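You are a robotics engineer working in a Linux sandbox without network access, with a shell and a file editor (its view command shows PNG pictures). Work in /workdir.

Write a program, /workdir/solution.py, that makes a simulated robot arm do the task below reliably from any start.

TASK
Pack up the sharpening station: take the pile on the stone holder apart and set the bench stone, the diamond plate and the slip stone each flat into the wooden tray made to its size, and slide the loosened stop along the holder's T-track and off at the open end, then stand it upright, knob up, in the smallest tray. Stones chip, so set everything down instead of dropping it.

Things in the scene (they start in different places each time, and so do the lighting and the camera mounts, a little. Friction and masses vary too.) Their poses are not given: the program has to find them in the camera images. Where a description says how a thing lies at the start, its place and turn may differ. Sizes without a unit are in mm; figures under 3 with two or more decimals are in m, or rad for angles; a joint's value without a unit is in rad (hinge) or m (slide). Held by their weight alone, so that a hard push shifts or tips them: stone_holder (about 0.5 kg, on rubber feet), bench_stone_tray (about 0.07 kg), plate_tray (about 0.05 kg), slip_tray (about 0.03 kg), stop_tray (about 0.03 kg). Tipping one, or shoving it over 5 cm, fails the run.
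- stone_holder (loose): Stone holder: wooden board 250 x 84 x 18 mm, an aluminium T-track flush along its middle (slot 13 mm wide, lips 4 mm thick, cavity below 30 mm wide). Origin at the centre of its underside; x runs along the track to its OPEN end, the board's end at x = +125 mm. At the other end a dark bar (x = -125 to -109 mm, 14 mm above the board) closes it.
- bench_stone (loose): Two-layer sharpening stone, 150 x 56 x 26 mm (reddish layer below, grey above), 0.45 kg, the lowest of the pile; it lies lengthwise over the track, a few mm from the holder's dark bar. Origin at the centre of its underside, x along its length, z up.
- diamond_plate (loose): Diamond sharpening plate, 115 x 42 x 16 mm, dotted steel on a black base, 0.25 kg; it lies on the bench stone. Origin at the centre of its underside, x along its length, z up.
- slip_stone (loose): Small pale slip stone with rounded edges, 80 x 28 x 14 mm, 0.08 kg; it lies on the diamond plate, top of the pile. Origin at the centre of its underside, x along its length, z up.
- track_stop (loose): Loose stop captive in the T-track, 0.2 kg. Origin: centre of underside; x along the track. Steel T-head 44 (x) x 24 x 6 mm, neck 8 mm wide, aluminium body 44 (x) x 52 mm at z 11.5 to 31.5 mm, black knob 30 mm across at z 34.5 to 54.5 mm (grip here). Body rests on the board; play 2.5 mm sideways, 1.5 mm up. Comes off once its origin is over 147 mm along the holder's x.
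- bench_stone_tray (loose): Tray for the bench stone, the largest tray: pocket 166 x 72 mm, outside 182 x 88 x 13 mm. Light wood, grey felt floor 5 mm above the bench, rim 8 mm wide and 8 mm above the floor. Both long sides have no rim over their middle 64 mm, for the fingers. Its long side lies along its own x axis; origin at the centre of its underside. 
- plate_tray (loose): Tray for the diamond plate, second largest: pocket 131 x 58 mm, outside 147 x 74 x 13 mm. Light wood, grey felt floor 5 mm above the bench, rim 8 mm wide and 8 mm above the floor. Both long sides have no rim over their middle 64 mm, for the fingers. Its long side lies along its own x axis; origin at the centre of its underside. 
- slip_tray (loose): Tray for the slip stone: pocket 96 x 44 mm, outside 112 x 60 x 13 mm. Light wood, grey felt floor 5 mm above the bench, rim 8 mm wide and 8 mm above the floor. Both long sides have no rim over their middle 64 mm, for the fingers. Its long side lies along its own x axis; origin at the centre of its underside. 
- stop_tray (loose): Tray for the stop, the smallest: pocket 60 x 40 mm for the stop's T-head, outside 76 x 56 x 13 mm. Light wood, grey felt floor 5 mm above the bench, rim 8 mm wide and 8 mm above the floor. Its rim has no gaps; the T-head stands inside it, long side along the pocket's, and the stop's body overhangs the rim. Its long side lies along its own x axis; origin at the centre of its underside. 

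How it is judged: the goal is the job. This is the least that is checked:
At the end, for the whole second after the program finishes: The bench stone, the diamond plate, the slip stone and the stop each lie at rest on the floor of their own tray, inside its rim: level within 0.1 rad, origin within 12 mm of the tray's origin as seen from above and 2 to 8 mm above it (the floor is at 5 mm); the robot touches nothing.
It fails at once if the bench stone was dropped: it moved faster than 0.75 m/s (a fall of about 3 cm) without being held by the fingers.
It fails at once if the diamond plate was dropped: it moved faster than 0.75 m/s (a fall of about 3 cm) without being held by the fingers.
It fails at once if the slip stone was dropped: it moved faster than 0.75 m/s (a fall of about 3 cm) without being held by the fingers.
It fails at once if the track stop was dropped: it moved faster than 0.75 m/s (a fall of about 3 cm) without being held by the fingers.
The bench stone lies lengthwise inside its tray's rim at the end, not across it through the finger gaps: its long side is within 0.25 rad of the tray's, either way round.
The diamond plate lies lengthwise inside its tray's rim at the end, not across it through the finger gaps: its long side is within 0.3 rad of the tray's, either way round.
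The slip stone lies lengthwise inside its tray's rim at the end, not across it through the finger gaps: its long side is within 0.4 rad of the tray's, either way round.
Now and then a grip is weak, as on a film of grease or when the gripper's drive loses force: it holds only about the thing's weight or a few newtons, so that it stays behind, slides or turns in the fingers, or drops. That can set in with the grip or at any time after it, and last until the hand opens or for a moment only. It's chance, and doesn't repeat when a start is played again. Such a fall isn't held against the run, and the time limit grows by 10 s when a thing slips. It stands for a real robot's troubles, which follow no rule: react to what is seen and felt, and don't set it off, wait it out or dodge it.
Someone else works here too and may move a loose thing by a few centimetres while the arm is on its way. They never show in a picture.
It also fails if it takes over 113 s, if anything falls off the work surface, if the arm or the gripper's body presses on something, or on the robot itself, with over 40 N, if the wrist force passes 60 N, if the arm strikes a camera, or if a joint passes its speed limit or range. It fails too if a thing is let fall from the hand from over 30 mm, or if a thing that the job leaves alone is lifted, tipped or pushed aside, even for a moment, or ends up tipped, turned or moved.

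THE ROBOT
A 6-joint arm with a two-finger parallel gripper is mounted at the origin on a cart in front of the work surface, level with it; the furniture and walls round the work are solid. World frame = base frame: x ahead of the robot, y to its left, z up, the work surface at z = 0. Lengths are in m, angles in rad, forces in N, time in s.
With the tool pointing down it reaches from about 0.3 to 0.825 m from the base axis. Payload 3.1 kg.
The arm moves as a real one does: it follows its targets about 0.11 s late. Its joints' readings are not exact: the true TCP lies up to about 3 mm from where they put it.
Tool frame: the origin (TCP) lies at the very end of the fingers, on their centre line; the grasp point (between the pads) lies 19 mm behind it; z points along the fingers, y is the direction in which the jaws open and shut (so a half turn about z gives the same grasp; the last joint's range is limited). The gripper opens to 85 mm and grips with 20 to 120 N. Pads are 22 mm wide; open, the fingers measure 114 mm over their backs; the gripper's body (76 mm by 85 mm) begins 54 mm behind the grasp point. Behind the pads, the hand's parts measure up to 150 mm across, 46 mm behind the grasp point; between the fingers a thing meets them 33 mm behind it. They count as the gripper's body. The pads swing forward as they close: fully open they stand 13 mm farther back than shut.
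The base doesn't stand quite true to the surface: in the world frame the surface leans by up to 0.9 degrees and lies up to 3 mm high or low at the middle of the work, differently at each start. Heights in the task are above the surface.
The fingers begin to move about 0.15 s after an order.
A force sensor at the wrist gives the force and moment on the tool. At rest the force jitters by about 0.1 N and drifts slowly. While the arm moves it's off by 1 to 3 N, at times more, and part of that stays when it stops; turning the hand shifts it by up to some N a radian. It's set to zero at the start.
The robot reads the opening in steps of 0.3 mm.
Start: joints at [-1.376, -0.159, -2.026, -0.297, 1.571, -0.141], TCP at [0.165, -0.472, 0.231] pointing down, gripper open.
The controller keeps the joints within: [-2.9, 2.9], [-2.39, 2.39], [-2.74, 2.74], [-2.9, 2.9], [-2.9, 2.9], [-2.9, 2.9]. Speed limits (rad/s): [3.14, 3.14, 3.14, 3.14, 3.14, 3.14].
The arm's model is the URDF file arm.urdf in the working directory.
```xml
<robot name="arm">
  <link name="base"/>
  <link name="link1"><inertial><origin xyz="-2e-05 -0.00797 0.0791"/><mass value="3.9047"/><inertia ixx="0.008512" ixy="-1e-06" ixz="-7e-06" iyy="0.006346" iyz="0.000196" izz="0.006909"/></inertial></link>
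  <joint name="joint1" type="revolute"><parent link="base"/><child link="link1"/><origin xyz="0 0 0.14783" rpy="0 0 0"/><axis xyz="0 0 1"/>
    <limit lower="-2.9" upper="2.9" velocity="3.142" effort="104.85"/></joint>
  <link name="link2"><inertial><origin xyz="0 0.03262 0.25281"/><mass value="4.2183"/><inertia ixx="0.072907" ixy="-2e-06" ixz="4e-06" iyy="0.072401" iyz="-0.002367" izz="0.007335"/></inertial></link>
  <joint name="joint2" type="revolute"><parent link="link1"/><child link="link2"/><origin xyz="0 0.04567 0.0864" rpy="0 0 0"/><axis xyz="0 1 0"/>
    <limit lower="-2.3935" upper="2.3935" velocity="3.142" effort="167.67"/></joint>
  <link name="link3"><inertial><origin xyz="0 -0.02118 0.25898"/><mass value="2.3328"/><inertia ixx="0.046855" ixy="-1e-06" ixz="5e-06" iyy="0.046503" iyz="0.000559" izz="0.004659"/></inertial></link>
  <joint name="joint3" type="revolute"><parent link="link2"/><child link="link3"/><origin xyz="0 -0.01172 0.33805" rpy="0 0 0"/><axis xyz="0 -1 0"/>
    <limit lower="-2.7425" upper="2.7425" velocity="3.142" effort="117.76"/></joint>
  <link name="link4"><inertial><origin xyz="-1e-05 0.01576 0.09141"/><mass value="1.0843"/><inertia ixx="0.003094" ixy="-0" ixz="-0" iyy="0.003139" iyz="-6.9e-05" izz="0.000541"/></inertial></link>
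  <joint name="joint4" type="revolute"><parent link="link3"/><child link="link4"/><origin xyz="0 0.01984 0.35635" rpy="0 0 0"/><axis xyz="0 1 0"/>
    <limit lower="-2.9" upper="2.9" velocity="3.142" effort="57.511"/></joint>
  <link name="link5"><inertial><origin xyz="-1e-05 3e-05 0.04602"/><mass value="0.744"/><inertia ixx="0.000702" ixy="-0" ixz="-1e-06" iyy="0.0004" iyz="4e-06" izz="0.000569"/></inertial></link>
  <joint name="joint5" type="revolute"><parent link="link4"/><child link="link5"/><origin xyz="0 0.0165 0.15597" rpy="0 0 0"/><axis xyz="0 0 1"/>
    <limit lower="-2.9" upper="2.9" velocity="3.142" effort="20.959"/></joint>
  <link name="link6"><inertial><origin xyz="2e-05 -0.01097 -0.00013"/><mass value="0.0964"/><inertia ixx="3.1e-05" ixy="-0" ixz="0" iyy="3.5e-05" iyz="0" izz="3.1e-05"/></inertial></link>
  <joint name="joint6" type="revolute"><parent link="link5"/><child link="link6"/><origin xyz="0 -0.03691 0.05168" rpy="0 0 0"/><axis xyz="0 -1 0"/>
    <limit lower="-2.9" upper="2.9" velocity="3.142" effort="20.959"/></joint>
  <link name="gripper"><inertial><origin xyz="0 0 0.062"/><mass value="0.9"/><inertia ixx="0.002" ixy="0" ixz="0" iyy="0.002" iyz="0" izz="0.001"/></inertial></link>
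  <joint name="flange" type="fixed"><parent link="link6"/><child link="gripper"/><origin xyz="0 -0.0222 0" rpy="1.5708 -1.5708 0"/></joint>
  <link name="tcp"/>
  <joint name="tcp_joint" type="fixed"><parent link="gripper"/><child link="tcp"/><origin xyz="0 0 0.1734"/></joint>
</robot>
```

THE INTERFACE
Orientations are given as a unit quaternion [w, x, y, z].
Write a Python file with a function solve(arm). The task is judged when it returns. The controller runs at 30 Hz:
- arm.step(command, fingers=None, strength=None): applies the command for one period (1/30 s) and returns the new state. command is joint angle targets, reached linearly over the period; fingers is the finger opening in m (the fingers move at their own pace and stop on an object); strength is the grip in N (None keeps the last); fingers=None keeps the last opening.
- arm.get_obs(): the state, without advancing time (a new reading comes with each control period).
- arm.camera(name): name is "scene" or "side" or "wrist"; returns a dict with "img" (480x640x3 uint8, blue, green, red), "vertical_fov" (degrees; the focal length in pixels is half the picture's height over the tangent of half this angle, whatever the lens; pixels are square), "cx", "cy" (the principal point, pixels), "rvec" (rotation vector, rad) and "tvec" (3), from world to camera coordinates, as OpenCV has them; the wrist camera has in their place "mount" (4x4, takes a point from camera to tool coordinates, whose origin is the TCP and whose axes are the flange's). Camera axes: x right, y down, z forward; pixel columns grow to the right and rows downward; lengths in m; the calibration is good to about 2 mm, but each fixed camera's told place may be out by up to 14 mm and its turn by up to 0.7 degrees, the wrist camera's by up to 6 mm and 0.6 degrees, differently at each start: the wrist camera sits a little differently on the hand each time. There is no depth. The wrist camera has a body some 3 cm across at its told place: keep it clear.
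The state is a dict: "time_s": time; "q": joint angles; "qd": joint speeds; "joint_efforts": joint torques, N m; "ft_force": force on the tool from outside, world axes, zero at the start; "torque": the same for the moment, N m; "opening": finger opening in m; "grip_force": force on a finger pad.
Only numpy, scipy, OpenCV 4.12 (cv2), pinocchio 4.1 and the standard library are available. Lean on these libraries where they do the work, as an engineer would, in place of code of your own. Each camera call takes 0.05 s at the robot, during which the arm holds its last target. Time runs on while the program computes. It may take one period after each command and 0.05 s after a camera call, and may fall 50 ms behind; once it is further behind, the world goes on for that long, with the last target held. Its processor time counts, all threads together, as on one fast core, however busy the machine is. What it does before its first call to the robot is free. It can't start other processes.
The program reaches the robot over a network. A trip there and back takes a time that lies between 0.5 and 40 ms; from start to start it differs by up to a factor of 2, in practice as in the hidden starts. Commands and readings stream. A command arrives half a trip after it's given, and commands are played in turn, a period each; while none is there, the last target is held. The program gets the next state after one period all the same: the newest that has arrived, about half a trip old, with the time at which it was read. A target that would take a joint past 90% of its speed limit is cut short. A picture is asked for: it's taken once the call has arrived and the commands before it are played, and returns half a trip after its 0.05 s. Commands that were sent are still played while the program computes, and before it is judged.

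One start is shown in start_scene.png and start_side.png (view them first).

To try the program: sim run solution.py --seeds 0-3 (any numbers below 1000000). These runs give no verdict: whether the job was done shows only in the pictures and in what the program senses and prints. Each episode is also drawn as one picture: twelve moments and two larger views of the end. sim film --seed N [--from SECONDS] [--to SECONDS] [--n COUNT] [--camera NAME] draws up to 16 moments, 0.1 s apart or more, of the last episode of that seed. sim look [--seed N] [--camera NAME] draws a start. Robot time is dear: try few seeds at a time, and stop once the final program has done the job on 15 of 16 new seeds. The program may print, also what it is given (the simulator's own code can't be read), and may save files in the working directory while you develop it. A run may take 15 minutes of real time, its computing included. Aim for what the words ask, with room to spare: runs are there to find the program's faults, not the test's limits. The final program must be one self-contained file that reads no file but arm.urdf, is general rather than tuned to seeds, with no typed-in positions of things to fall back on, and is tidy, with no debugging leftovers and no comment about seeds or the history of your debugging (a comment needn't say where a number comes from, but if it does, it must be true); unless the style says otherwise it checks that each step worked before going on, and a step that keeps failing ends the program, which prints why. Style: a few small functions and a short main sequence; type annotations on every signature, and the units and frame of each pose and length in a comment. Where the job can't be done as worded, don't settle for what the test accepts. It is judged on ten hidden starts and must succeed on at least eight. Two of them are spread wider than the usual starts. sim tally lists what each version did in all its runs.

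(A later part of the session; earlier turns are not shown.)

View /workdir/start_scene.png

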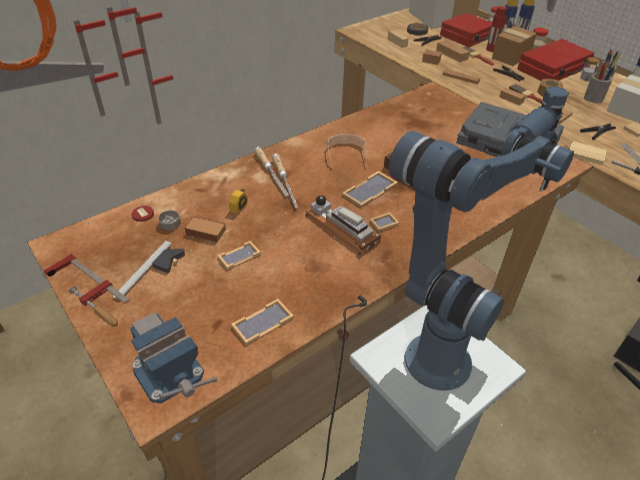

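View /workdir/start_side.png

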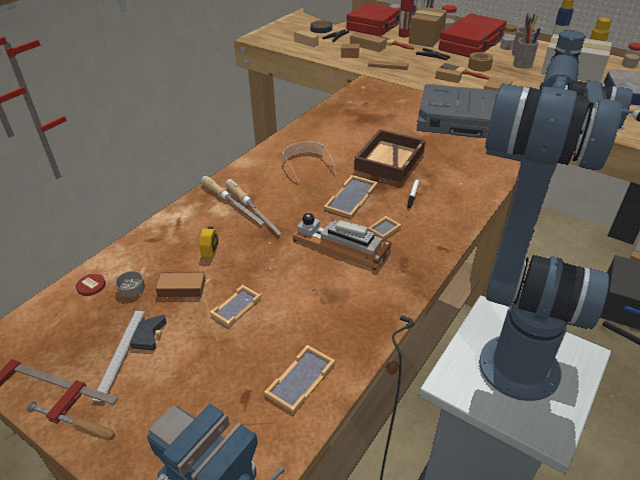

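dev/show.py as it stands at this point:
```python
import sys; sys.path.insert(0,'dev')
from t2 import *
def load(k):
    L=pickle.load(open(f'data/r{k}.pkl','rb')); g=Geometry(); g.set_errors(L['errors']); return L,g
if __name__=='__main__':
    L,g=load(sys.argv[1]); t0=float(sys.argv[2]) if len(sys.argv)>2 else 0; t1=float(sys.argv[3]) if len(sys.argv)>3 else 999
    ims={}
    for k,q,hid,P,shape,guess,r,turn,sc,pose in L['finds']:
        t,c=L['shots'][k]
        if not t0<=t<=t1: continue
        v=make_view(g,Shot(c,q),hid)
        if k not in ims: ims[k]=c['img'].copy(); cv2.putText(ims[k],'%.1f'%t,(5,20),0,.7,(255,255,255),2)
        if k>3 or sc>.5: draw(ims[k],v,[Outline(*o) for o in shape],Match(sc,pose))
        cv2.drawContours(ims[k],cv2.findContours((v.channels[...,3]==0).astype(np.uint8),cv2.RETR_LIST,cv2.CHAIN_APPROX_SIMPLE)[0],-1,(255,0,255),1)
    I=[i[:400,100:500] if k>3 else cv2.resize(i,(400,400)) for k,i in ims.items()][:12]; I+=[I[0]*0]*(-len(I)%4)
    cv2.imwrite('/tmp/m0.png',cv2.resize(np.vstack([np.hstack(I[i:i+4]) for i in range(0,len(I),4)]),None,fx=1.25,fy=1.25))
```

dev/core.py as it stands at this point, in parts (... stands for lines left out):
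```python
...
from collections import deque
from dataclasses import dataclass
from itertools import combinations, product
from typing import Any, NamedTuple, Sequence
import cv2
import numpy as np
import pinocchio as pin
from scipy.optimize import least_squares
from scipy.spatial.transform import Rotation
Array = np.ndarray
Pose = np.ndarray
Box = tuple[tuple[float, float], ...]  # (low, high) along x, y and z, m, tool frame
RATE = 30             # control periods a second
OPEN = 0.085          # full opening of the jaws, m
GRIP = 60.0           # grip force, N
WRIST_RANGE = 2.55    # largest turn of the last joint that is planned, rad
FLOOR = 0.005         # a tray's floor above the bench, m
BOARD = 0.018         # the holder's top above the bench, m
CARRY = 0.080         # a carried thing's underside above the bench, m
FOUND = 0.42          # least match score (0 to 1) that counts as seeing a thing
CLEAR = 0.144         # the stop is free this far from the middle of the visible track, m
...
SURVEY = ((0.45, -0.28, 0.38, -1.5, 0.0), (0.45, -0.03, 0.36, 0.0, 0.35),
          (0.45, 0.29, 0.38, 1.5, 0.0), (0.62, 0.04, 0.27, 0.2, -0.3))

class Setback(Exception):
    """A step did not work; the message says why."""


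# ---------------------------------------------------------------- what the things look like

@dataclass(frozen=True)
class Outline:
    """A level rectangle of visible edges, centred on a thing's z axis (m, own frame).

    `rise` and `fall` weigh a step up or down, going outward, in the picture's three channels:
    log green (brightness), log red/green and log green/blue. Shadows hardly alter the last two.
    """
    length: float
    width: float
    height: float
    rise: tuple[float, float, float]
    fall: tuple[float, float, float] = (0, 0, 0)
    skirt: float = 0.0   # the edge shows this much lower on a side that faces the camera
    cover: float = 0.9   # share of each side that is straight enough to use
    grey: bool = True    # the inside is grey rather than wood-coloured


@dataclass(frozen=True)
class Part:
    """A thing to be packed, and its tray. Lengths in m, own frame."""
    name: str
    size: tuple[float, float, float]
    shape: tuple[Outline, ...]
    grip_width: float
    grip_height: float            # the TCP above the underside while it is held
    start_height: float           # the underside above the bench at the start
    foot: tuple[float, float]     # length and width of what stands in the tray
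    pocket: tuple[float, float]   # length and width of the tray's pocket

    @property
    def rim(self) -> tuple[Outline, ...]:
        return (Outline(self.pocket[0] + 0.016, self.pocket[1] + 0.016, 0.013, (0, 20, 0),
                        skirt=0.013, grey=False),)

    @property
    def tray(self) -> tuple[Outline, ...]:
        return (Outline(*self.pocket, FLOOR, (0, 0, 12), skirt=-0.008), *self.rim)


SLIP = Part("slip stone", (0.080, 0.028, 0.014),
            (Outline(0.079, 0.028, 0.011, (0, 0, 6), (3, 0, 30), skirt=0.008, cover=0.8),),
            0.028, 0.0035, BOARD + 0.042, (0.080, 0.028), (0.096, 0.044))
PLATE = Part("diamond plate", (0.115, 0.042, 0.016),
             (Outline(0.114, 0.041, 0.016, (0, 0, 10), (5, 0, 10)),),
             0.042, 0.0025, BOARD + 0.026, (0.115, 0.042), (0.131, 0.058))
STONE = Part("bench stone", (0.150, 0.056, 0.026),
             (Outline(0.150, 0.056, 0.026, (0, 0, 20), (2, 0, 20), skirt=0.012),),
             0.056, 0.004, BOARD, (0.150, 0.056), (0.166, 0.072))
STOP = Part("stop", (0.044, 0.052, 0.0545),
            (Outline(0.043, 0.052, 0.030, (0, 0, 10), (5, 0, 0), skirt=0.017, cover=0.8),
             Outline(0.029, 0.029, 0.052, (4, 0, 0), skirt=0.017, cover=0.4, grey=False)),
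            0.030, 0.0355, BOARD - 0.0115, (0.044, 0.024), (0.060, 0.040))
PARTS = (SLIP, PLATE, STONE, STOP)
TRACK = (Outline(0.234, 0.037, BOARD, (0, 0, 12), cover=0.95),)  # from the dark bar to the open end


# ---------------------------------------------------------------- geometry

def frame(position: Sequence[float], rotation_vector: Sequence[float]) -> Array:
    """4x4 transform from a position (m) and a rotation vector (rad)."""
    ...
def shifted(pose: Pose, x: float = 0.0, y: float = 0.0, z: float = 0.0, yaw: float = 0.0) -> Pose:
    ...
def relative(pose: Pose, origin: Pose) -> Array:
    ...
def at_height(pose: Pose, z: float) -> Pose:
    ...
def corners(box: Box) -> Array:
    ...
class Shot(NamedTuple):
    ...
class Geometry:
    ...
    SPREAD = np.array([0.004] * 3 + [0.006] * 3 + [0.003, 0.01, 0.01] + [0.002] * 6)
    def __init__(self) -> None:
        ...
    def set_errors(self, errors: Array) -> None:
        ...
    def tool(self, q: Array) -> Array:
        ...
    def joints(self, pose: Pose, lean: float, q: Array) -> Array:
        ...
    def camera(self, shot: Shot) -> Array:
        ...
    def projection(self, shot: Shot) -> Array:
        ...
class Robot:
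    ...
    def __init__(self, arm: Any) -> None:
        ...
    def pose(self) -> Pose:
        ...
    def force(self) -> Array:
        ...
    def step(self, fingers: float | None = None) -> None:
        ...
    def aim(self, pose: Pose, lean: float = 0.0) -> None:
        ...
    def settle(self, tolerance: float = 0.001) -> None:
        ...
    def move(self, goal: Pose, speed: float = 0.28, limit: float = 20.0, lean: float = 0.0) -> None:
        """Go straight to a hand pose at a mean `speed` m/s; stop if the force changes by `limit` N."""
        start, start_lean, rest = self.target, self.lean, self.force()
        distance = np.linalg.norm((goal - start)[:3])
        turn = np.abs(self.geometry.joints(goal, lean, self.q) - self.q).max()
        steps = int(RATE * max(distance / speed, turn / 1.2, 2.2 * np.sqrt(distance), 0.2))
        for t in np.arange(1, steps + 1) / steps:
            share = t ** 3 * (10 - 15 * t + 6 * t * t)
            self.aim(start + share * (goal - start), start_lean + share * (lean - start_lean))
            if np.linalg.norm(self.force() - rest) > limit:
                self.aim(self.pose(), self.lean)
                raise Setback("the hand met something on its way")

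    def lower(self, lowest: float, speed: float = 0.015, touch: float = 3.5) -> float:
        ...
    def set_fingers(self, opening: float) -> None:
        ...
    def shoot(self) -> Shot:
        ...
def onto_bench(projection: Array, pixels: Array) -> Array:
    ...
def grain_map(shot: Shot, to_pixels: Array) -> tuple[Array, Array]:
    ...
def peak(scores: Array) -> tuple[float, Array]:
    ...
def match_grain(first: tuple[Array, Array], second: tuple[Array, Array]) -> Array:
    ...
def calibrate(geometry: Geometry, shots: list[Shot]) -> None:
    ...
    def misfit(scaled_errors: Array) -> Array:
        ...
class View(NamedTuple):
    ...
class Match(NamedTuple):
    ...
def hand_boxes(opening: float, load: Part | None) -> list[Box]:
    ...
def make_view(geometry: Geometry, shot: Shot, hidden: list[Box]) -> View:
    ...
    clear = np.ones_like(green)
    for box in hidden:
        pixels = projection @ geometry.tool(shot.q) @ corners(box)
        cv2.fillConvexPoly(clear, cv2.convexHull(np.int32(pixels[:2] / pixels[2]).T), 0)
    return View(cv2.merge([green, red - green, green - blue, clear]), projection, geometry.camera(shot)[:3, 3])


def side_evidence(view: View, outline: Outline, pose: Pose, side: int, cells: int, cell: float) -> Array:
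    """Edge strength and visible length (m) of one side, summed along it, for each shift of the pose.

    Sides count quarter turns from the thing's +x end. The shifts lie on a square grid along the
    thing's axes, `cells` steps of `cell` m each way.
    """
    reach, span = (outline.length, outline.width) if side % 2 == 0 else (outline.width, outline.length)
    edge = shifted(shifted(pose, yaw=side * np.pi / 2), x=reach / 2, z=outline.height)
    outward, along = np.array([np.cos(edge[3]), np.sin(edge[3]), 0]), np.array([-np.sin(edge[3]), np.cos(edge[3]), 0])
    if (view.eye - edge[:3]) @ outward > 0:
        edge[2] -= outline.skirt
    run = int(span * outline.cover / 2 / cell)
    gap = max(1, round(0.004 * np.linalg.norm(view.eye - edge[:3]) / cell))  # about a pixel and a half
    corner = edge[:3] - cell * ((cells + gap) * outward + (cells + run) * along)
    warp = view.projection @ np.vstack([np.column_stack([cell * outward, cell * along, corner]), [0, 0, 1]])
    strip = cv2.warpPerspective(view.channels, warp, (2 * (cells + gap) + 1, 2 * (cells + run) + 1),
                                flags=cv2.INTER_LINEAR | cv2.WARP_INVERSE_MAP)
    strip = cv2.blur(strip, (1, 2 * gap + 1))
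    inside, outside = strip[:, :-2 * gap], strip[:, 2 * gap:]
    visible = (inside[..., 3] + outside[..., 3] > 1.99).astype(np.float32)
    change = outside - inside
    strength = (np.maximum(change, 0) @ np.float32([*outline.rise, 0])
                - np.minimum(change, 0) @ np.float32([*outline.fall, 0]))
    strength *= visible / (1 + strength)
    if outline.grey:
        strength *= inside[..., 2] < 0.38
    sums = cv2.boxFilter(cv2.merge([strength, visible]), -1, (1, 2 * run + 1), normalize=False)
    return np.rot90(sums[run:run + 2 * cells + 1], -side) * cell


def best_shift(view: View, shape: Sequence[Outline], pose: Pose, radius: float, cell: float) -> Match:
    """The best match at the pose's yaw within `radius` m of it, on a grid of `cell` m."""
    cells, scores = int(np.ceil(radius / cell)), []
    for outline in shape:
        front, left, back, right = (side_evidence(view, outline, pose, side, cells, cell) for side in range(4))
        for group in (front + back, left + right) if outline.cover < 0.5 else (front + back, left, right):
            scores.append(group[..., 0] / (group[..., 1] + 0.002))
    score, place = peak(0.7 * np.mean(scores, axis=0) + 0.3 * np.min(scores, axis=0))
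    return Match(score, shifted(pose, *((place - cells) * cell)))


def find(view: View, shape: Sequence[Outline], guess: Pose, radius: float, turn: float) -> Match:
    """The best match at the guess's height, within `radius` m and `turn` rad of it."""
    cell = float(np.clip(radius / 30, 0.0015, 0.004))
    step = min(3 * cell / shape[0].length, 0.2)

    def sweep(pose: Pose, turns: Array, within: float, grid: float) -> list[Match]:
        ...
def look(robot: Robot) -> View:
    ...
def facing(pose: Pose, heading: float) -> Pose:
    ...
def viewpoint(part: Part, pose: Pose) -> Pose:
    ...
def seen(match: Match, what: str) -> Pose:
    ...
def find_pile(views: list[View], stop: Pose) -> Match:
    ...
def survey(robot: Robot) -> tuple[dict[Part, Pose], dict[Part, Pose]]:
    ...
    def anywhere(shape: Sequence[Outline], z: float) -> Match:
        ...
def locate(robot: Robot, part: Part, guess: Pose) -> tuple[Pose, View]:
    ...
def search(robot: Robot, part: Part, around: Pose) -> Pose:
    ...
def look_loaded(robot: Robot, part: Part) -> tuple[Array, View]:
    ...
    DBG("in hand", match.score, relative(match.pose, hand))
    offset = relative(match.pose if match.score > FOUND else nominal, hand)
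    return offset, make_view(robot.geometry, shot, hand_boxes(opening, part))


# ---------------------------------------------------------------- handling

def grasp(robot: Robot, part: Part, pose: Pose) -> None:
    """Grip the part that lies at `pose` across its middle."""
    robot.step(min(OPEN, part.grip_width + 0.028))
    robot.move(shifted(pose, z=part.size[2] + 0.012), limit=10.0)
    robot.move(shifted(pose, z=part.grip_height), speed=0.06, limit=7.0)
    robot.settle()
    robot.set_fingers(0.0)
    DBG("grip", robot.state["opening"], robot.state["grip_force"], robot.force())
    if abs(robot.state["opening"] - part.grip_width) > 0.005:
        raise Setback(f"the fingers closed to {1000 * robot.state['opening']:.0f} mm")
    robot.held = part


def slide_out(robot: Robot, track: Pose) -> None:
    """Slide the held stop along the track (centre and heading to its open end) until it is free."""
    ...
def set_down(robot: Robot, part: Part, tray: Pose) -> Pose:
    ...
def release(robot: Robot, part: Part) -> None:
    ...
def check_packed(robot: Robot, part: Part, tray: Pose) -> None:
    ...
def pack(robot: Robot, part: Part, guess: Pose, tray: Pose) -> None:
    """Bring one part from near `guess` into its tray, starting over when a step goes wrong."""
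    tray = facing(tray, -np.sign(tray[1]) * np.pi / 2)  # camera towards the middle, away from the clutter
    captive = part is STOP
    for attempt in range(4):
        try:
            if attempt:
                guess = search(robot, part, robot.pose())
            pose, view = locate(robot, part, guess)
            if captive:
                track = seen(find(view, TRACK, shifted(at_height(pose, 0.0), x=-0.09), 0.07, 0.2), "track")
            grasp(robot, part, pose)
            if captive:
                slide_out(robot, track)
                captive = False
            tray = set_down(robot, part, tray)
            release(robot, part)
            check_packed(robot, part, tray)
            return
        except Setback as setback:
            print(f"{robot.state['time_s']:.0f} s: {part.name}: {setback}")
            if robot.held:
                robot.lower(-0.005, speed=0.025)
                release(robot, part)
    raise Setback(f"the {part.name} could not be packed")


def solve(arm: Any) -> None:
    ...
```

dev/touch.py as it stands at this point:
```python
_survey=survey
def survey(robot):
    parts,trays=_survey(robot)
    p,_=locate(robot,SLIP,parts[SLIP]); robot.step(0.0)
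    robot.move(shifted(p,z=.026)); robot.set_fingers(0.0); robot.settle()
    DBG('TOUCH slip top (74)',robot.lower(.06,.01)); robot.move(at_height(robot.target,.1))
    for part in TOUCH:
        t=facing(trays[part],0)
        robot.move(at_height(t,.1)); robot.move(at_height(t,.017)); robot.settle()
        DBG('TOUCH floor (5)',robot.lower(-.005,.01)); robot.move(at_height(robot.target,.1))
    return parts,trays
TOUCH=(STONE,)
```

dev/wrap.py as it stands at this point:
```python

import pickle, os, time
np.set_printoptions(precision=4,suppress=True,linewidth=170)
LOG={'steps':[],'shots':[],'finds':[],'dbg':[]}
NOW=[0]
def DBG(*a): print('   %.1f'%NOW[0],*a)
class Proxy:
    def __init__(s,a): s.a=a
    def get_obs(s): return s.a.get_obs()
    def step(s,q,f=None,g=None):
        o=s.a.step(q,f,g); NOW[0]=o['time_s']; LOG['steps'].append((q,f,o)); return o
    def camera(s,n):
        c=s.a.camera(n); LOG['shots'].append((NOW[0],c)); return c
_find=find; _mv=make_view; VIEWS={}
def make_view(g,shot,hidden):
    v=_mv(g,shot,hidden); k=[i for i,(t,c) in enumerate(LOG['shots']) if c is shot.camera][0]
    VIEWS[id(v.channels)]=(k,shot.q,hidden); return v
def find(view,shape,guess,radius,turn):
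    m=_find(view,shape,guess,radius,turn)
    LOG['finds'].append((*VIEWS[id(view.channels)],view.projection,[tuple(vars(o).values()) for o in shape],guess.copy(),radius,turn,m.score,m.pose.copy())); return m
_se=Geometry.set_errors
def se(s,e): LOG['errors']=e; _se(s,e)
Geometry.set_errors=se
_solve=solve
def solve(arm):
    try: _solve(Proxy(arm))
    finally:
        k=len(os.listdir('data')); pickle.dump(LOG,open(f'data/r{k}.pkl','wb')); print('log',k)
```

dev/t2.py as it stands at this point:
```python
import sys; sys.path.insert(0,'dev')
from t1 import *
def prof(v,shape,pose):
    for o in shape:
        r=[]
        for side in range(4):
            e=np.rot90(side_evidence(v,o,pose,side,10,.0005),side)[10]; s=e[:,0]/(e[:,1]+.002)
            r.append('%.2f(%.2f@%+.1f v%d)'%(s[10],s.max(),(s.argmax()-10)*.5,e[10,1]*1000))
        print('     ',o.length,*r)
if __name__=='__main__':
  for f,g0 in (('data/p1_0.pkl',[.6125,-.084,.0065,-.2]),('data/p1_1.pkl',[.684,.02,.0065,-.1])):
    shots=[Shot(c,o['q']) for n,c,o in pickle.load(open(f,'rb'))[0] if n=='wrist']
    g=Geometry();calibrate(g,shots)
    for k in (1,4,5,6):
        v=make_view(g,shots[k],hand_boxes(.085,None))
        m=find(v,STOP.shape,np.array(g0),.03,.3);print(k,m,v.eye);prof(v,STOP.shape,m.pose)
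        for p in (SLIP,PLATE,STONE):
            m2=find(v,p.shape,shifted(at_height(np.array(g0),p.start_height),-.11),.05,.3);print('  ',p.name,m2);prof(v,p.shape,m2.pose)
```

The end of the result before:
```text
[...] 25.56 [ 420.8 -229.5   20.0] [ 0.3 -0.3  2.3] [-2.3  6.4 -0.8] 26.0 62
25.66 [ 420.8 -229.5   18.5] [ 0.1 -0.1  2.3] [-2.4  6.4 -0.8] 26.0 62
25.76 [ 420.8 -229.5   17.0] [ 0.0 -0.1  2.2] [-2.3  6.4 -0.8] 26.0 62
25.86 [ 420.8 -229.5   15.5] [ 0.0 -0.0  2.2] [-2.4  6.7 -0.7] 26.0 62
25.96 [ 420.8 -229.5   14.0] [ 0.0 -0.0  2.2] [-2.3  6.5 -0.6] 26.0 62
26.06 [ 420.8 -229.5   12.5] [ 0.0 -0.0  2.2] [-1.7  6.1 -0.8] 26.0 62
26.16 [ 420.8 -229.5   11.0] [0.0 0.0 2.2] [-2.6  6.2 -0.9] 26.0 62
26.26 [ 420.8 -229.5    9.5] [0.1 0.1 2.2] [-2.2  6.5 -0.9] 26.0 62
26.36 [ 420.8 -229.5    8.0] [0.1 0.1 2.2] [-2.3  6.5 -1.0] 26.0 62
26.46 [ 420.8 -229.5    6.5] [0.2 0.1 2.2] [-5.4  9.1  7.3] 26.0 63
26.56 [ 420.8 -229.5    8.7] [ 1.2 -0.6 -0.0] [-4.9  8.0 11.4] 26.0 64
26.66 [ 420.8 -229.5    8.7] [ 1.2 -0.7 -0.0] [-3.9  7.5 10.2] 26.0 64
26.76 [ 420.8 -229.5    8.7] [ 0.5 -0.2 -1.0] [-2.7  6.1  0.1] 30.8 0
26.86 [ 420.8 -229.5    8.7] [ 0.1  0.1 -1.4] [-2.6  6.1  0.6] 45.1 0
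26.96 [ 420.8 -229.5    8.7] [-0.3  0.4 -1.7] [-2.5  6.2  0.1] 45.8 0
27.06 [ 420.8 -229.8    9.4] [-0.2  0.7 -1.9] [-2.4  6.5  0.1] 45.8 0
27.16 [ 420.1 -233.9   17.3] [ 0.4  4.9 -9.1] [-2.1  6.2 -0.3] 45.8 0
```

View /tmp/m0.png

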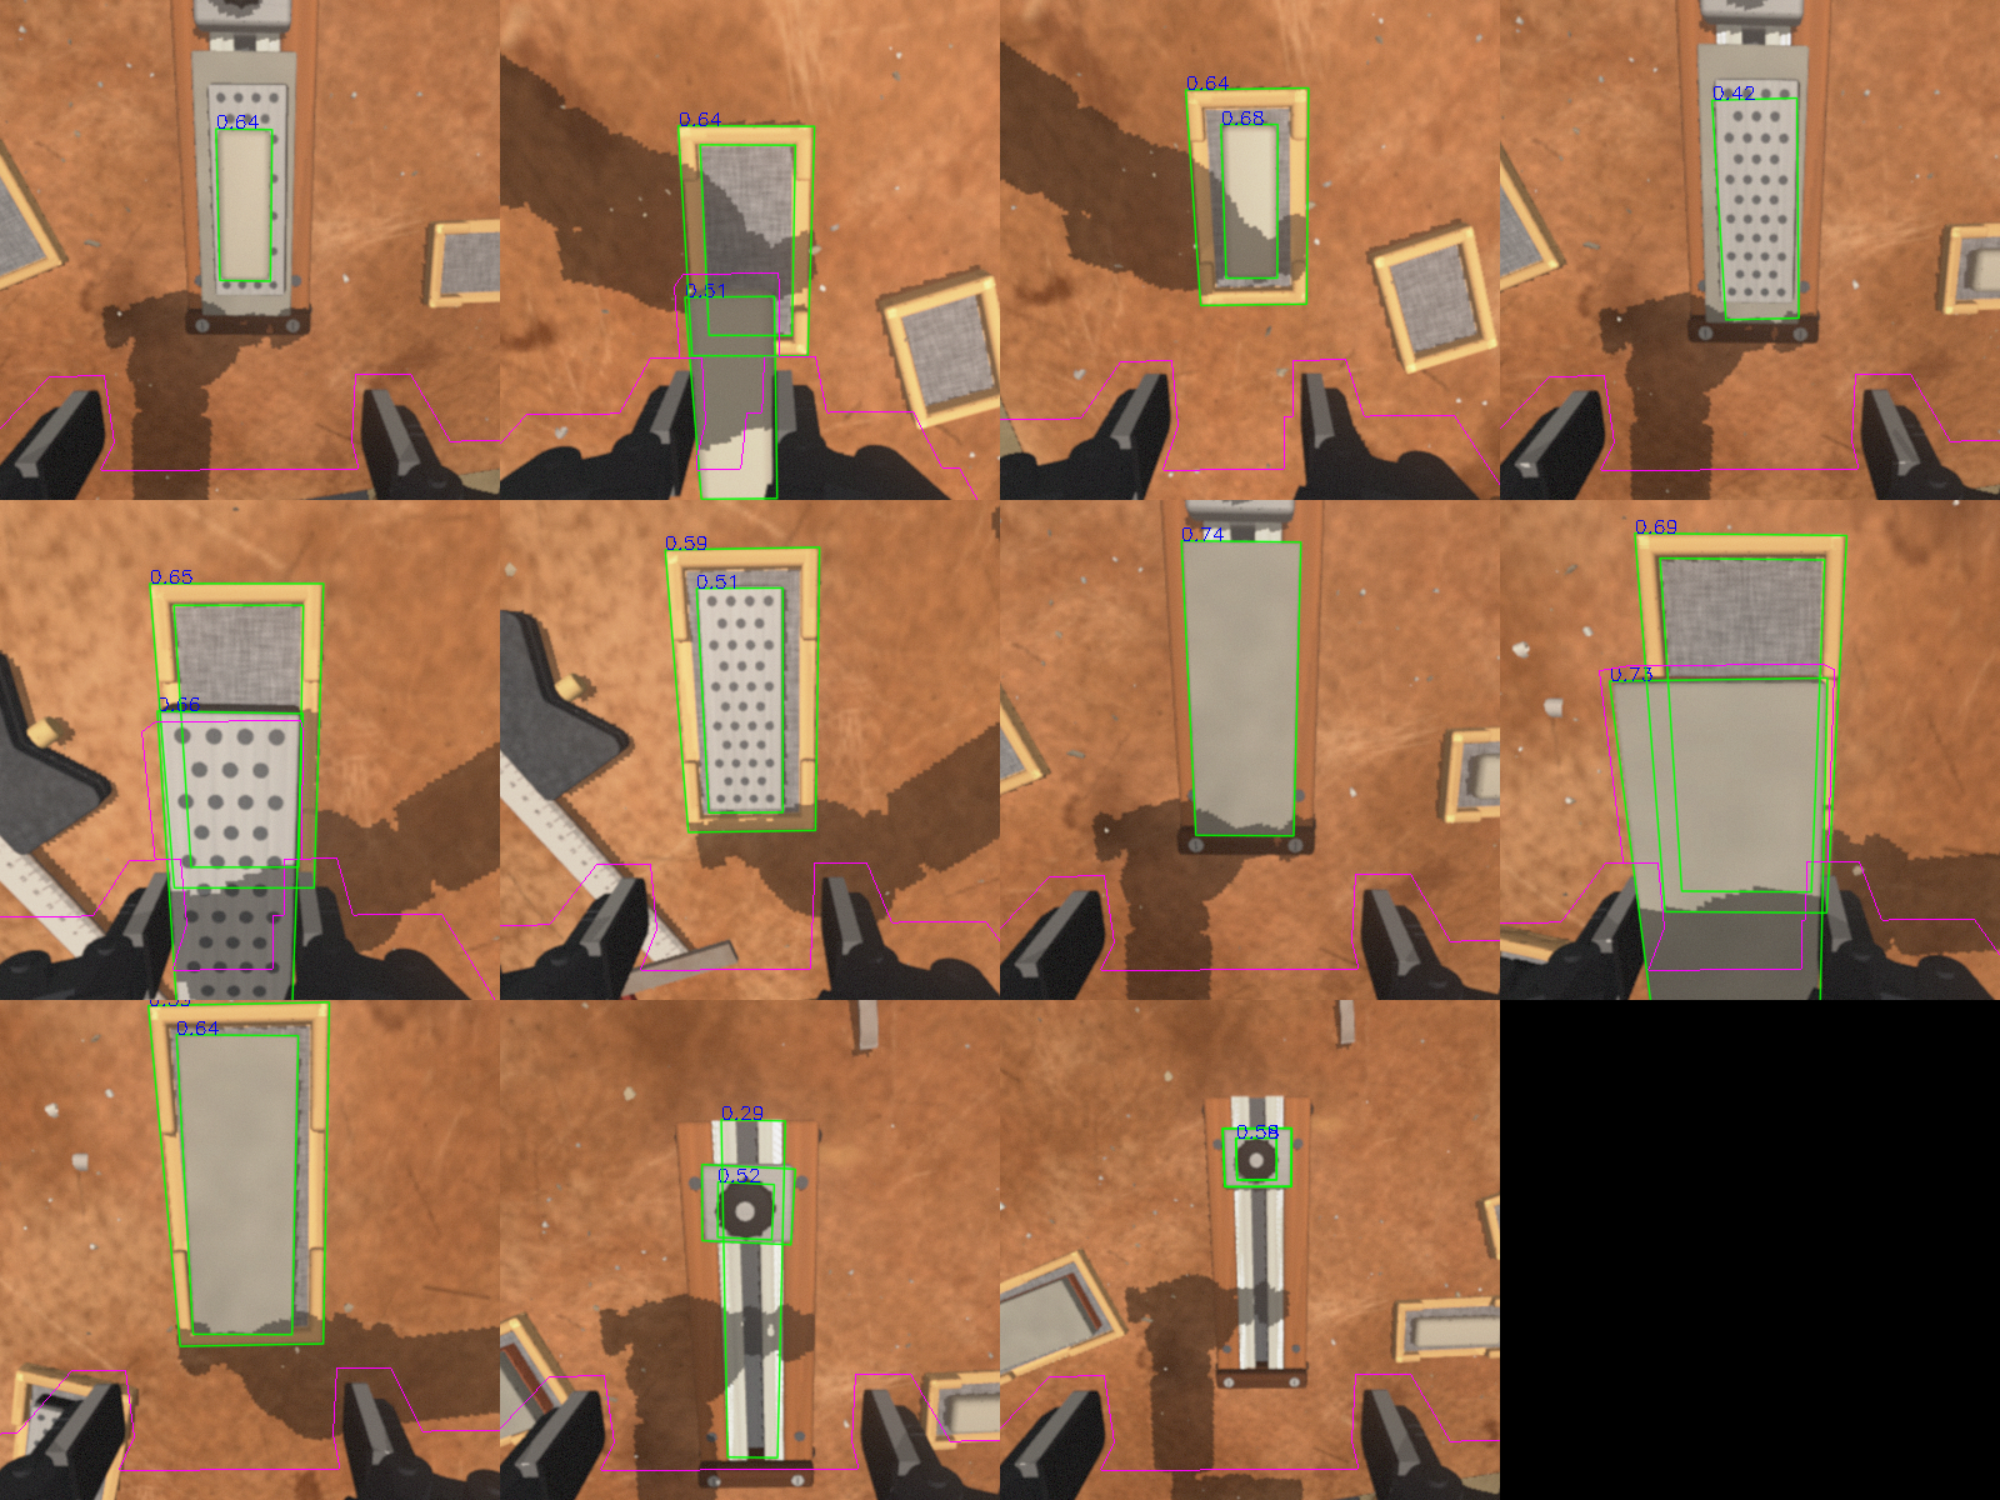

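```bash
cd /workdir; cat > dev/t3.py <<'E'
import sys; sys.path.insert(0,'dev')
from show import *
L,g=load(3)
def vw(t):
    f=min(L['finds'],key=lambda f:abs(L['shots'][f[0]][0]-t)); return make_view(g,Shot(L['shots'][f[0]][1],f[1]),f[2]),L['shots'][f[0]][1]['img']
def ortho(v,im,pose,z,l,w,res=.00025):
    o=shifted(pose,l/2,w/2,z);c,s=np.cos(pose[3]),np.sin(pose[3])
    W=v.projection@np.array([[s*res,-c*res,o[0]],[-c*res,-s*res,o[1]],[0,0,o[2]],[0,0,1]])
    return cv2.warpPerspective(im,W,(int(w/res),int(l/res)),flags=cv2.INTER_CUBIC|cv2.WARP_INVERSE_MAP)
if __name__=='__main__':
    v,im=vw(30);p=np.array([.5044,-.0655,.044,-.195]);m=find(v,PLATE.shape,p,.003,.03);print(m);prof(v,PLATE.shape,m.pose)
    a=ortho(v,im,m.pose,.016,.16,.08)
    v,im=vw(39.5);p=np.array([0.6045,  0.3779,  0.005 , -1.6743]);prof(v,PLATE.shape,p);b=ortho(v,im,p,.016,.16,.08)
    v,im=vw(53);T=(Outline(0.234, 0.042, BOARD, (0, 0, 12), cover=0.95),);m=find(v,T,np.array([.54,-.07,0,-.2]),.05,.2);print(m);prof(v,T,m.pose)
    m=find(v,STOP.shape,np.array([.61,-.084,.0065,-.2]),.05,.2);print(m);prof(v,STOP.shape,m.pose);m.pose[3]=-.2;prof(v,STOP.shape,m.pose)
    c=ortho(v,im,m.pose,.0315,.16,.08);d=ortho(v,im,m.pose,.0545,.16,.08)
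    cv2.imwrite('/tmp/m0.png',cv2.resize(np.hstack([a,b,c,d]),None,fx=1.5,fy=1.5))
E
python3 dev/t3.py
```

View /tmp/m0.png

```text
Match(score=0.3996439576148987, pose=array([ 0.5037, -0.0685,  0.044 , -0.1983]))
      0.114 0.47(0.56@-1.0 v36) 0.38(0.63@+1.0 v102) 0.26(0.45@-1.5 v36) 0.50(0.76@+1.5 v102)
      0.114 0.61(0.62@+0.5 v36) 0.42(0.74@+4.0 v102) 0.70(0.73@+0.5 v36) 0.62(0.76@-1.0 v102)
Match(score=0.5456151962280273, pose=array([ 0.5407, -0.0703,  0.    , -0.2   ]))
      0.234 0.70(0.70@+0.5 v39) 0.60(0.60@+0.0 v222) 0.26(0.42@+4.5 v39) 0.60(0.60@+0.0 v222)
Match(score=0.5183179378509521, pose=array([ 0.61  , -0.0844,  0.0065, -0.2678]))
      0.043 0.36(0.40@-1.0 v41) 0.72(0.72@+0.0 v34) 0.28(0.28@-0.5 v41) 0.70(0.70@-0.5 v34)
      0.029 0.61(0.61@+0.0 v11) 0.61(0.61@+0.0 v11) 0.49(0.59@-1.0 v11) 0.61(0.61@+0.5 v11)
      0.043 0.29(0.47@-1.0 v41) 0.72(0.73@-0.5 v34) 0.28(0.29@-0.5 v41) 0.74(0.74@+0.0 v34)
      0.029 0.61(0.61@+0.0 v11) 0.60(0.60@+0.0 v11) 0.49(0.59@-1.0 v11) 0.59(0.60@+0.5 v11)
```

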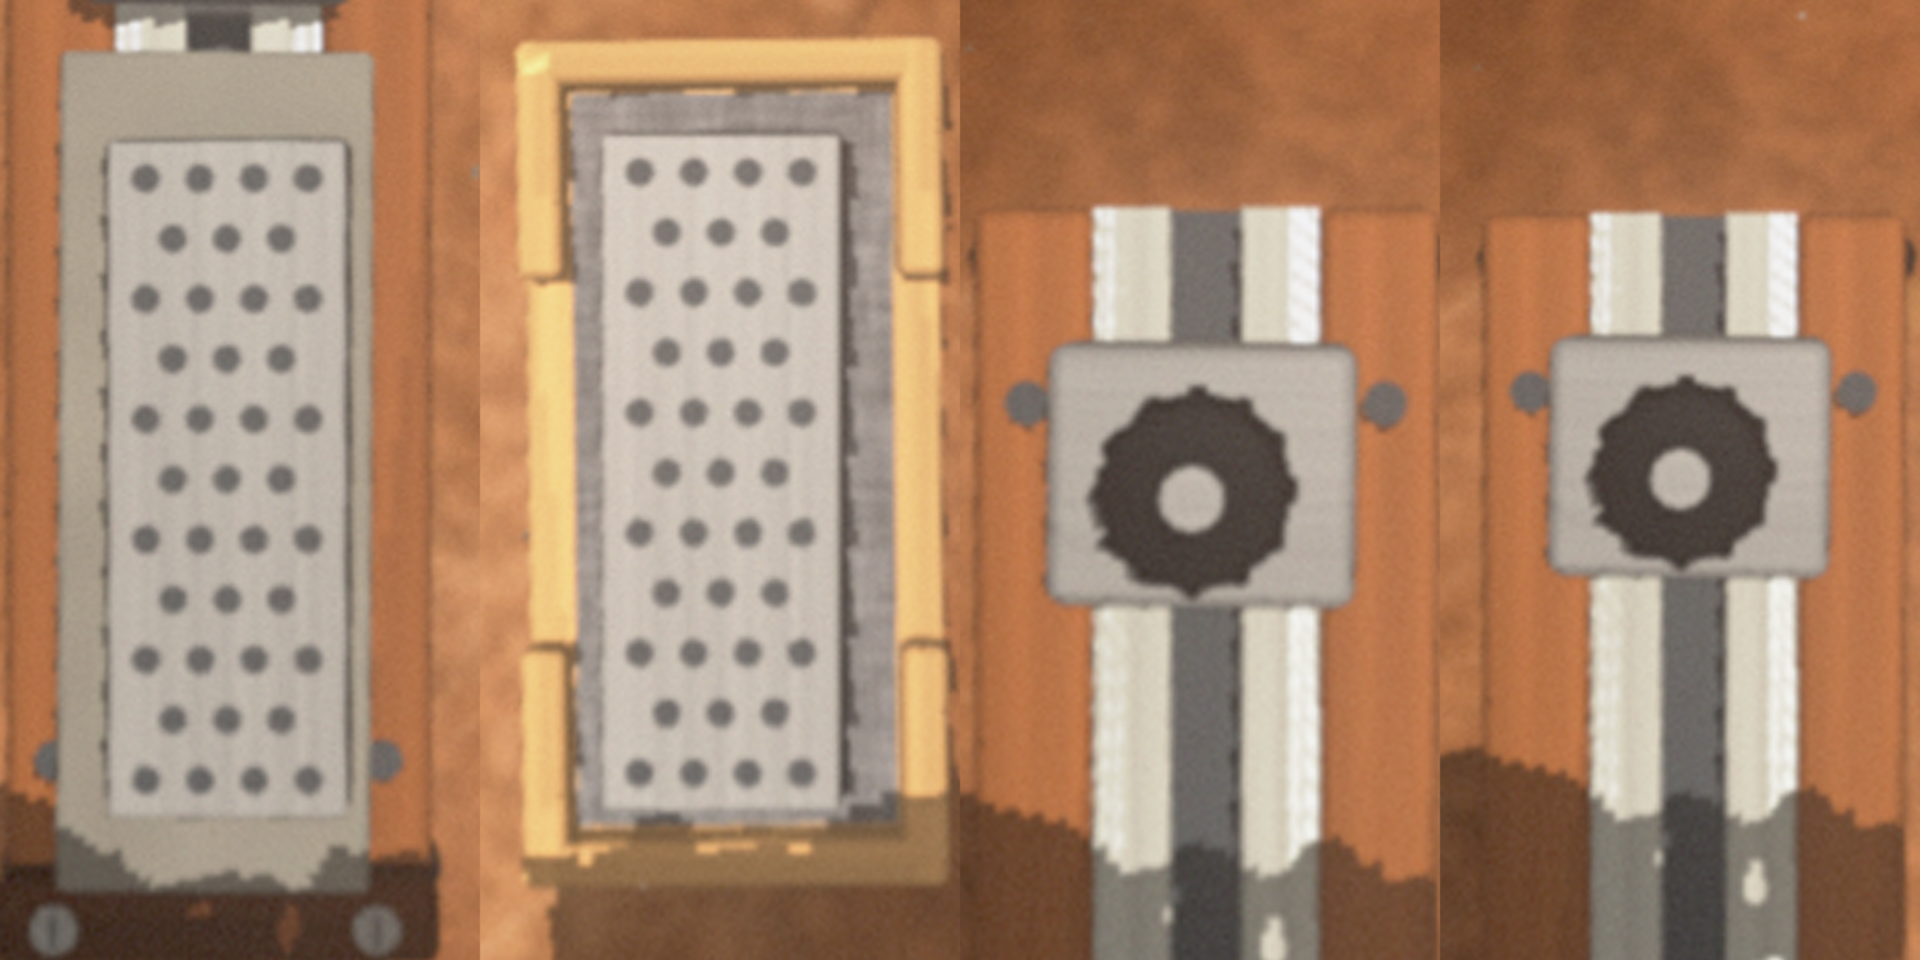

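```bash
cd /workdir; python3 - <<'E'
s=open('dev/core.py').read()
def rep(a,b):
    global s
    assert a in s,a
    s=s.replace(a,b)
rep('''@dataclass(frozen=True)
class Part:''','''@dataclass(frozen=True)
class Dots:
    """Small dark dots on a level face: their (x, y) and the face's height (m, own frame)."""
    places: tuple[tuple[float, float], ...]
    height: float


Shape = tuple[Outline | Dots, ...]


@dataclass(frozen=True)
class Part:''')
s=s.replace("tuple[Outline, ...]","Shape").replace("Sequence[Outline]","Shape")
rep("(Outline(0.114, 0.041, 0.016, (0, 0, 10), (5, 0, 10)),),","""(Outline(0.112, 0.0395, 0.016, (0, 0, 20), (6, 0, 0)),
              Dots(tuple((0.01 * i, 0.0045 * j) for i in range(-5, 6) for j in range(-3, 4) if (i + j) % 2 == 0),
                   0.016)),""")
rep("0.234, 0.037","0.234, 0.042")
a=s.index("def side_evidence");b=s.index("def find(")
s=s[:a]+'''def rectified(view: View, centre: Pose, columns: int, rows: int, cell: float) -> Array:
    """The view resampled on the level plane through `centre`, in cells of `cell` m.

    It reaches `columns` cells each way along the pose's x axis and `rows` along its y axis.
    """
    plane = frame(centre[:3], [0, 0, centre[3]])[:, [0, 1, 3]]
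    warp = view.projection @ plane @ [[cell, 0, -columns * cell], [0, cell, -rows * cell], [0, 0, 1]]
    return cv2.warpPerspective(view.channels, warp, (2 * columns + 1, 2 * rows + 1),
                               flags=cv2.INTER_LINEAR | cv2.WARP_INVERSE_MAP)


def side_evidence(view: View, outline: Outline, pose: Pose, side: int, cells: int, cell: float) -> Array:
    """Edge strength and visible length (m) of one side, summed along it, for each shift of the pose.

    Sides count quarter turns from the thing's +x end. The shifts lie on a square grid along the
    thing's axes, `cells` steps of `cell` m each way.
    """
    reach, span = (outline.length, outline.width) if side % 2 == 0 else (outline.width, outline.length)
    edge = shifted(shifted(pose, yaw=side * np.pi / 2), x=reach / 2, z=outline.height)
    if relative(np.append(view.eye, 0), edge)[0] > 0:
        edge[2] -= outline.skirt
    run = int(span * outline.cover / 2 / cell)
    gap = max(1, round(0.004 * np.linalg.norm(view.eye - edge[:3]) / cell))  # about a pixel and a half
    strip = cv2.blur(rectified(view, edge, cells + gap, cells + run, cell), (1, 2 * gap + 1))
    inside, outside = strip[:, :-2 * gap], strip[:, 2 * gap:]
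    visible = (inside[..., 3] + outside[..., 3] > 1.99).astype(np.float32)
    change = outside - inside
    strength = (np.maximum(change, 0) @ np.float32([*outline.rise, 0])
                - np.minimum(change, 0) @ np.float32([*outline.fall, 0]))
    strength *= visible / (1 + strength)
    if outline.grey:
        strength *= inside[..., 2] < 0.38
    sums = cv2.boxFilter(cv2.merge([strength, visible]), -1, (1, 2 * run + 1), normalize=False)
    return np.rot90(sums[run:run + 2 * cells + 1], -side) * cell


def dot_evidence(view: View, dots: Dots, pose: Pose, cells: int, cell: float) -> Array:
    """The same as side_evidence for a dot pattern; each dot counts as 2 mm of edge."""
    places = np.round(np.array(dots.places) / cell).astype(int)
    small, large = (2 * round(size / cell) + 1 for size in (0.001, 0.0045))
    margin = np.abs(places).max(axis=0) + large
    patch = rectified(view, shifted(pose, z=dots.height), *(margin + cells), cell)
    core, around = cv2.blur(patch, (small, small)), cv2.blur(patch, (large, large))
    visible = (around[..., 3] > 0.99).astype(np.float32)
    strength = 10 * np.maximum(around[..., 0] - core[..., 0], 0)
    evidence, size = cv2.merge([visible * strength / (1 + strength), visible]), 2 * cells + 1
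    return 0.002 * sum(evidence[row:row + size, column:column + size] for column, row in places + margin)


def best_shift(view: View, shape: Shape, pose: Pose, radius: float, cell: float) -> Match:
    """The best match at the pose's yaw within `radius` m of it, on a grid of `cell` m.

    Every group of evidence has to agree; opposite sides are pooled where one of them may be hidden.
    """
    cells, groups = int(np.ceil(radius / cell)), []
    for feature in shape:
        if isinstance(feature, Dots):
            groups += [dot_evidence(view, feature, pose, cells, cell)] * 2
        else:
            front, left, back, right = (side_evidence(view, feature, pose, side, cells, cell) for side in range(4))
            groups += [front + back, left + right] if feature.width < 0.035 > feature.length else [front + back, left, right]
    scores = [group[..., 0] / (group[..., 1] + 0.002) for group in groups]
    score, place = peak(0.7 * np.mean(scores, axis=0) + 0.3 * np.min(scores, axis=0))
    return Match(score, shifted(pose, *((place - cells) * cell)))


'''+s[b:]
rep("if feature.width < 0.035 > feature.length else","if feature.cover < 0.5 else")
rep("2.2 * np.sqrt(distance), 0.2))","2.8 * np.sqrt(distance), 0.3))")
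a=s.index("def grasp(");b=s.index("    robot.settle()\n    robot.set_fingers(0.0)")
s=s[:a]+'''def grasp(robot: Robot, part: Part, pose: Pose) -> None:
    """Grip the part that lies at `pose` across its middle, after a last look that it is still there."""
    robot.move(shifted(pose, z=part.size[2] + 0.016), limit=10.0)
    moved = relative(seen(find(look(robot), part.shape, pose, 0.02, 0.1), part.name), pose)
    DBG("moved", moved)
    if np.linalg.norm(moved[:2]) > 0.006:
        raise Setback("it has moved")
    robot.step(min(OPEN, part.grip_width + 0.028))
    robot.move(shifted(pose, z=part.grip_height), speed=0.03, limit=6.0)
'''+s[b:]
rep("""            grasp(robot, part, pose)
""","""                pose[3] = track[3]
            grasp(robot, part, pose)
""")
open('dev/core.py','w').write(s)
E
sed -i 's/\[tuple(vars(o).values()) for o in shape\]/[tuple(vars(o).values()) for o in shape if isinstance(o,Outline)]/' dev/wrap.py
sed -i 's/    for o in shape:/    for o in [o for o in shape if isinstance(o,Outline)]:/' dev/t1.py dev/t2.py
python3 - <<'E'
import sys; sys.path.insert(0,'dev')
from t3 import *
for t,p in ((30,[.50,-.06,.044,-.15]),(39.5,[.6,.37,.005,-1.6])):
    v,im=vw(t)
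    for r in (.03,.06,.14):
        t0=time.process_time();m=find(v,PLATE.shape,np.array(p),r,.45);print(m,time.process_time()-t0)
    prof(v,PLATE.shape,m.pose);e=dot_evidence(v,PLATE.shape[1],m.pose,0,.0005);print(e[...,0]/e[...,1])
E
cat dev/core.py dev/touch.py dev/wrap.py > dev/run.py; sim run dev/run.py --seeds 5
```

```text
Match(score=0.6881603598594666, pose=array([ 0.5044, -0.0663,  0.044 , -0.1969])) 0.04128854599999998
Match(score=0.6883140206336975, pose=array([ 0.5044, -0.0664,  0.044 , -0.1991])) 0.04079533600000018
Match(score=0.4572146534919739, pose=array([ 0.486 , -0.0627,  0.044 , -0.1946])) 0.03357118300000006
      0.112 0.24(0.33@+1.0 v35) 0.61(0.62@-0.5 v100) 0.23(0.76@-5.0 v35) 0.61(0.82@+4.5 v100)
[[0.6584]]
Match(score=0.6720117926597595, pose=array([ 0.6042,  0.3767,  0.005 , -1.6737])) 0.03877058499999997
Match(score=0.672376275062561, pose=array([ 0.6042,  0.3767,  0.005 , -1.6714])) 0.04058209600000007
Match(score=0.6720766425132751, pose=array([ 0.6042,  0.3767,  0.005 , -1.6714])) 0.03248008300000005
      0.112 0.67(0.67@+0.0 v35) 0.59(0.84@+5.0 v100) 0.56(0.81@+3.0 v35) 0.77(0.78@-0.5 v100)
[[0.7939]]
seed 5: ran (78.4 s, 4.03 s of it while the program computed)
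  peaks (forces smoothed over 0.04 s; joint_speed as a share of its limit): {'wrist_N': 12.12, 'joint_speed': 0.74}
  printed:
    cal 280 0.1 [-0.7  5.1 -1.4 -0.8 -1.1 -0.1 -1.1 13.  -0.3  0.   1.  -0.5  0.4 -1.   0. ]
       7.1 seen slip stone's tray Match(score=0.7378677129745483, pose=array([0.2947, 0.335 , 0.    , 1.375 ]))
       7.1 seen diamond plate's tray Match(score=0.7685528993606567, pose=array([ 0.5897,  0.2064,  0.    , -1.4122]))
       7.1 seen bench stone's tray Match(score=0.7556935548782349, pose=array([ 0.6406, -0.2932,  0.    ,  1.3976]))
       7.1 seen stop's tray Match(score=0.7753919363021851, pose=array([ 0.5084, -0.3008,  0.    , -1.65  ]))
       7.1 seen stop Match(score=0.5690772533416748, pose=array([ 0.688 ,  0.0187,  0.0065, -0.05  ]))
       7.1 seen pile Match(score=0.827303946018219, pose=array([ 0.5675,  0.0338,  0.018 , -0.155 ]))
       11.7 seen slip stone Match(score=0.7131094336509705, pose=array([ 0.5603,  0.0406,  0.06  , -0.1311]))
       14.4 TOUCH slip top (74) 0.07468087872511238
       19.2 TOUCH floor (5) 0.005521836568361016
       22.0 seen slip stone Match(score=0.7072824835777283, pose=array([ 0.5588,  0.0406,  0.06  , -0.1311]))
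       23.1 seen slip stone Match(score=0.6319618225097656, pose=array([ 0.558 ,  0.0408,  0.06  , -0.1216]))
       23.1 moved [-0.0007  0.0001  0.      0.0095]
       24.8 grip 0.025992 62.70244359970093 [-1.5763 -2.0871  2.3957]
    25 s: slip stone: it slipped out of the fingers
       26.9 seen slip stone Match(score=0.739134669303894, pose=array([ 0.5563,  0.0405,  0.06  , -0.1432]))
       28.2 seen slip stone Match(score=0.7341486215591431, pose=array([ 0.5561,  0.0406,  0.06  , -0.1385]))
       28.7 seen slip stone Match(score=0.730340301990509, pose=array([ 0.5561,  0.0406,  0.06  , -0.1385]))
       29.9 seen slip stone Match(score=0.6418234705924988, pose=array([ 0.5555,  0.0407,  0.06  , -0.1337]))
       29.9 moved [-0.0006  0.      0.      0.0047]
       31.6 grip 0.025992 62.711437940597534 [-1.6107 -2.0079  2.2011]
       34.1 in hand 0.5260898470878601 [-0.0007 -0.0011 -0.0035  0.0237]
       34.1 tray Match(score=0.6812005043029785, pose=array([ 0.2926,  0.3349,  0.    , -1.777 ])) [-0.0021 -0.0001  0.     -0.0104]
       36.6 early 0.00033825548068512623
       38.2 seen slip stone's tray Match(score=0.6927330493927002, pose=array([ 0.2935,  0.3355,  0.    , -1.7737]))
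       38.2 seen slip stone Match(score=0.7159848213195801, pose=array([ 0.2943,  0.335 ,  0.005 , -1.8021]))
    38 s: the slip stone is in its tray, off centre by 0.3 and 0.9 mm, turned -0.03 rad
       40.5 seen diamond plate Match(score=0.7527971267700195, pose=array([ 0.561 ,  0.0378,  0.044 , -0.2051]))
       41.8 seen diamond plate Match(score=0.7406024932861328, pose=array([ 0.5613,  0.0377,  0.044 , -0.2051]))
       41.8 moved [ 0.0003 -0.      0.      0.    ]
       43.5 grip 0.040014 62.7729606628418 [-2.2458 -1.4056  2.8448]
       45.5 in hand 0.78850919008255 [ 0.0005 -0.0006 -0.0025  0.01  ]
       45.5 tray Match(score=0.7031436562538147, pose=array([ 0.589 ,  0.2067,  0.    , -1.4198])) [-0.0007  0.0003  0.     -0.0076]
       47.9 early 0.0003120902077965266
       49.5 seen diamond plate's tray Match(score=0.6435835361480713, pose=array([ 0.589 ,  0.2064,  0.    , -1.4173]))
       49.5 seen diamond plate Match(score=0.7180424928665161, pose=array([ 0.5904,  0.2078,  0.005 , -1.4273]))
    50 s: the diamond plate is in its tray, off centre by -1.2 and 1.6 mm, turned -0.01 rad
       51.4 seen bench stone Match(score=0.8133772611618042, pose=array([ 0.5673,  0.0336,  0.018 , -0.1581]))
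       52.6 seen bench stone Match(score=0.6933122873306274, pose=array([ 0.5676,  0.0336,  0.018 , -0.1606]))
       52.6 moved [ 0.0003  0.      0.     -0.0025]
       54.6 grip 0.054720000000000005 66.98274672031403 [-2.0823 -1.5508  3.7828]
       57.3 in hand 0.6990340352058411 [-0.0004 -0.0001 -0.004  -0.0025]
       57.3 tray Match(score=0.7423798441886902, pose=array([ 0.6391, -0.2921,  0.    ,  1.3795])) [-0.0015  0.0011  0.     -0.0181]
       60.4 early 0.0004171985897906995
       62.0 seen bench stone's tray Match(score=0.6601348519325256, pose=array([ 0.6412, -0.2921,  0.    ,  1.3919]))
       62.0 seen bench stone Match(score=0.6062400937080383, pose=array([ 0.6408, -0.2913,  0.005 ,  1.3819]))
    62 s: the bench stone is in its tray, off centre by 0.8 and 0.5 mm, turned -0.01 rad
       64.4 seen stop Match(score=0.6335435509681702, pose=array([ 0.6813,  0.019 ,  0.0065, -0.1547]))
       64.4 seen track Match(score=0.6697232723236084, pose=array([ 0.6057,  0.0292,  0.    , -0.1347]))
       65.5 seen stop Match(score=0.5012468099594116, pose=array([ 0.6808,  0.019 ,  0.0065, -0.1696]))
       65.5 moved [-0.0004 -0.0001  0.     -0.0349]
       67.4 grip 0.028044000000000003 60.08176624774933 [-1.6715 -1.8487  1.5723]
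       69.6 in hand 0.21658523380756378 [-0.0031 -0.0005 -0.0355 -0.0087]
       72.8 in hand 0.2337147295475006 [ 0.0006 -0.0003 -0.0355  0.    ]
       72.8 tray Match(score=0.7237478494644165, pose=array([ 0.5086, -0.2998,  0.    ,  1.4999])) [0.0002 0.001  0.     0.0083]
       75.3 early -0.00019493009633732294
       76.9 seen stop's tray Match(score=0.741460382938385, pose=array([ 0.5093, -0.2999,  0.    ,  1.4999]))
       76.9 seen stop Match(score=0.6994504332542419, pose=array([ 0.5102, -0.3031,  0.005 ,  1.4825]))
    77 s: the stop is in its tray, off centre by -3.2 and -1.1 mm, turned -0.02 rad
    log 4
seed 5 drawn, picture: /workdir/pics/film_6_5.png
1 run
```

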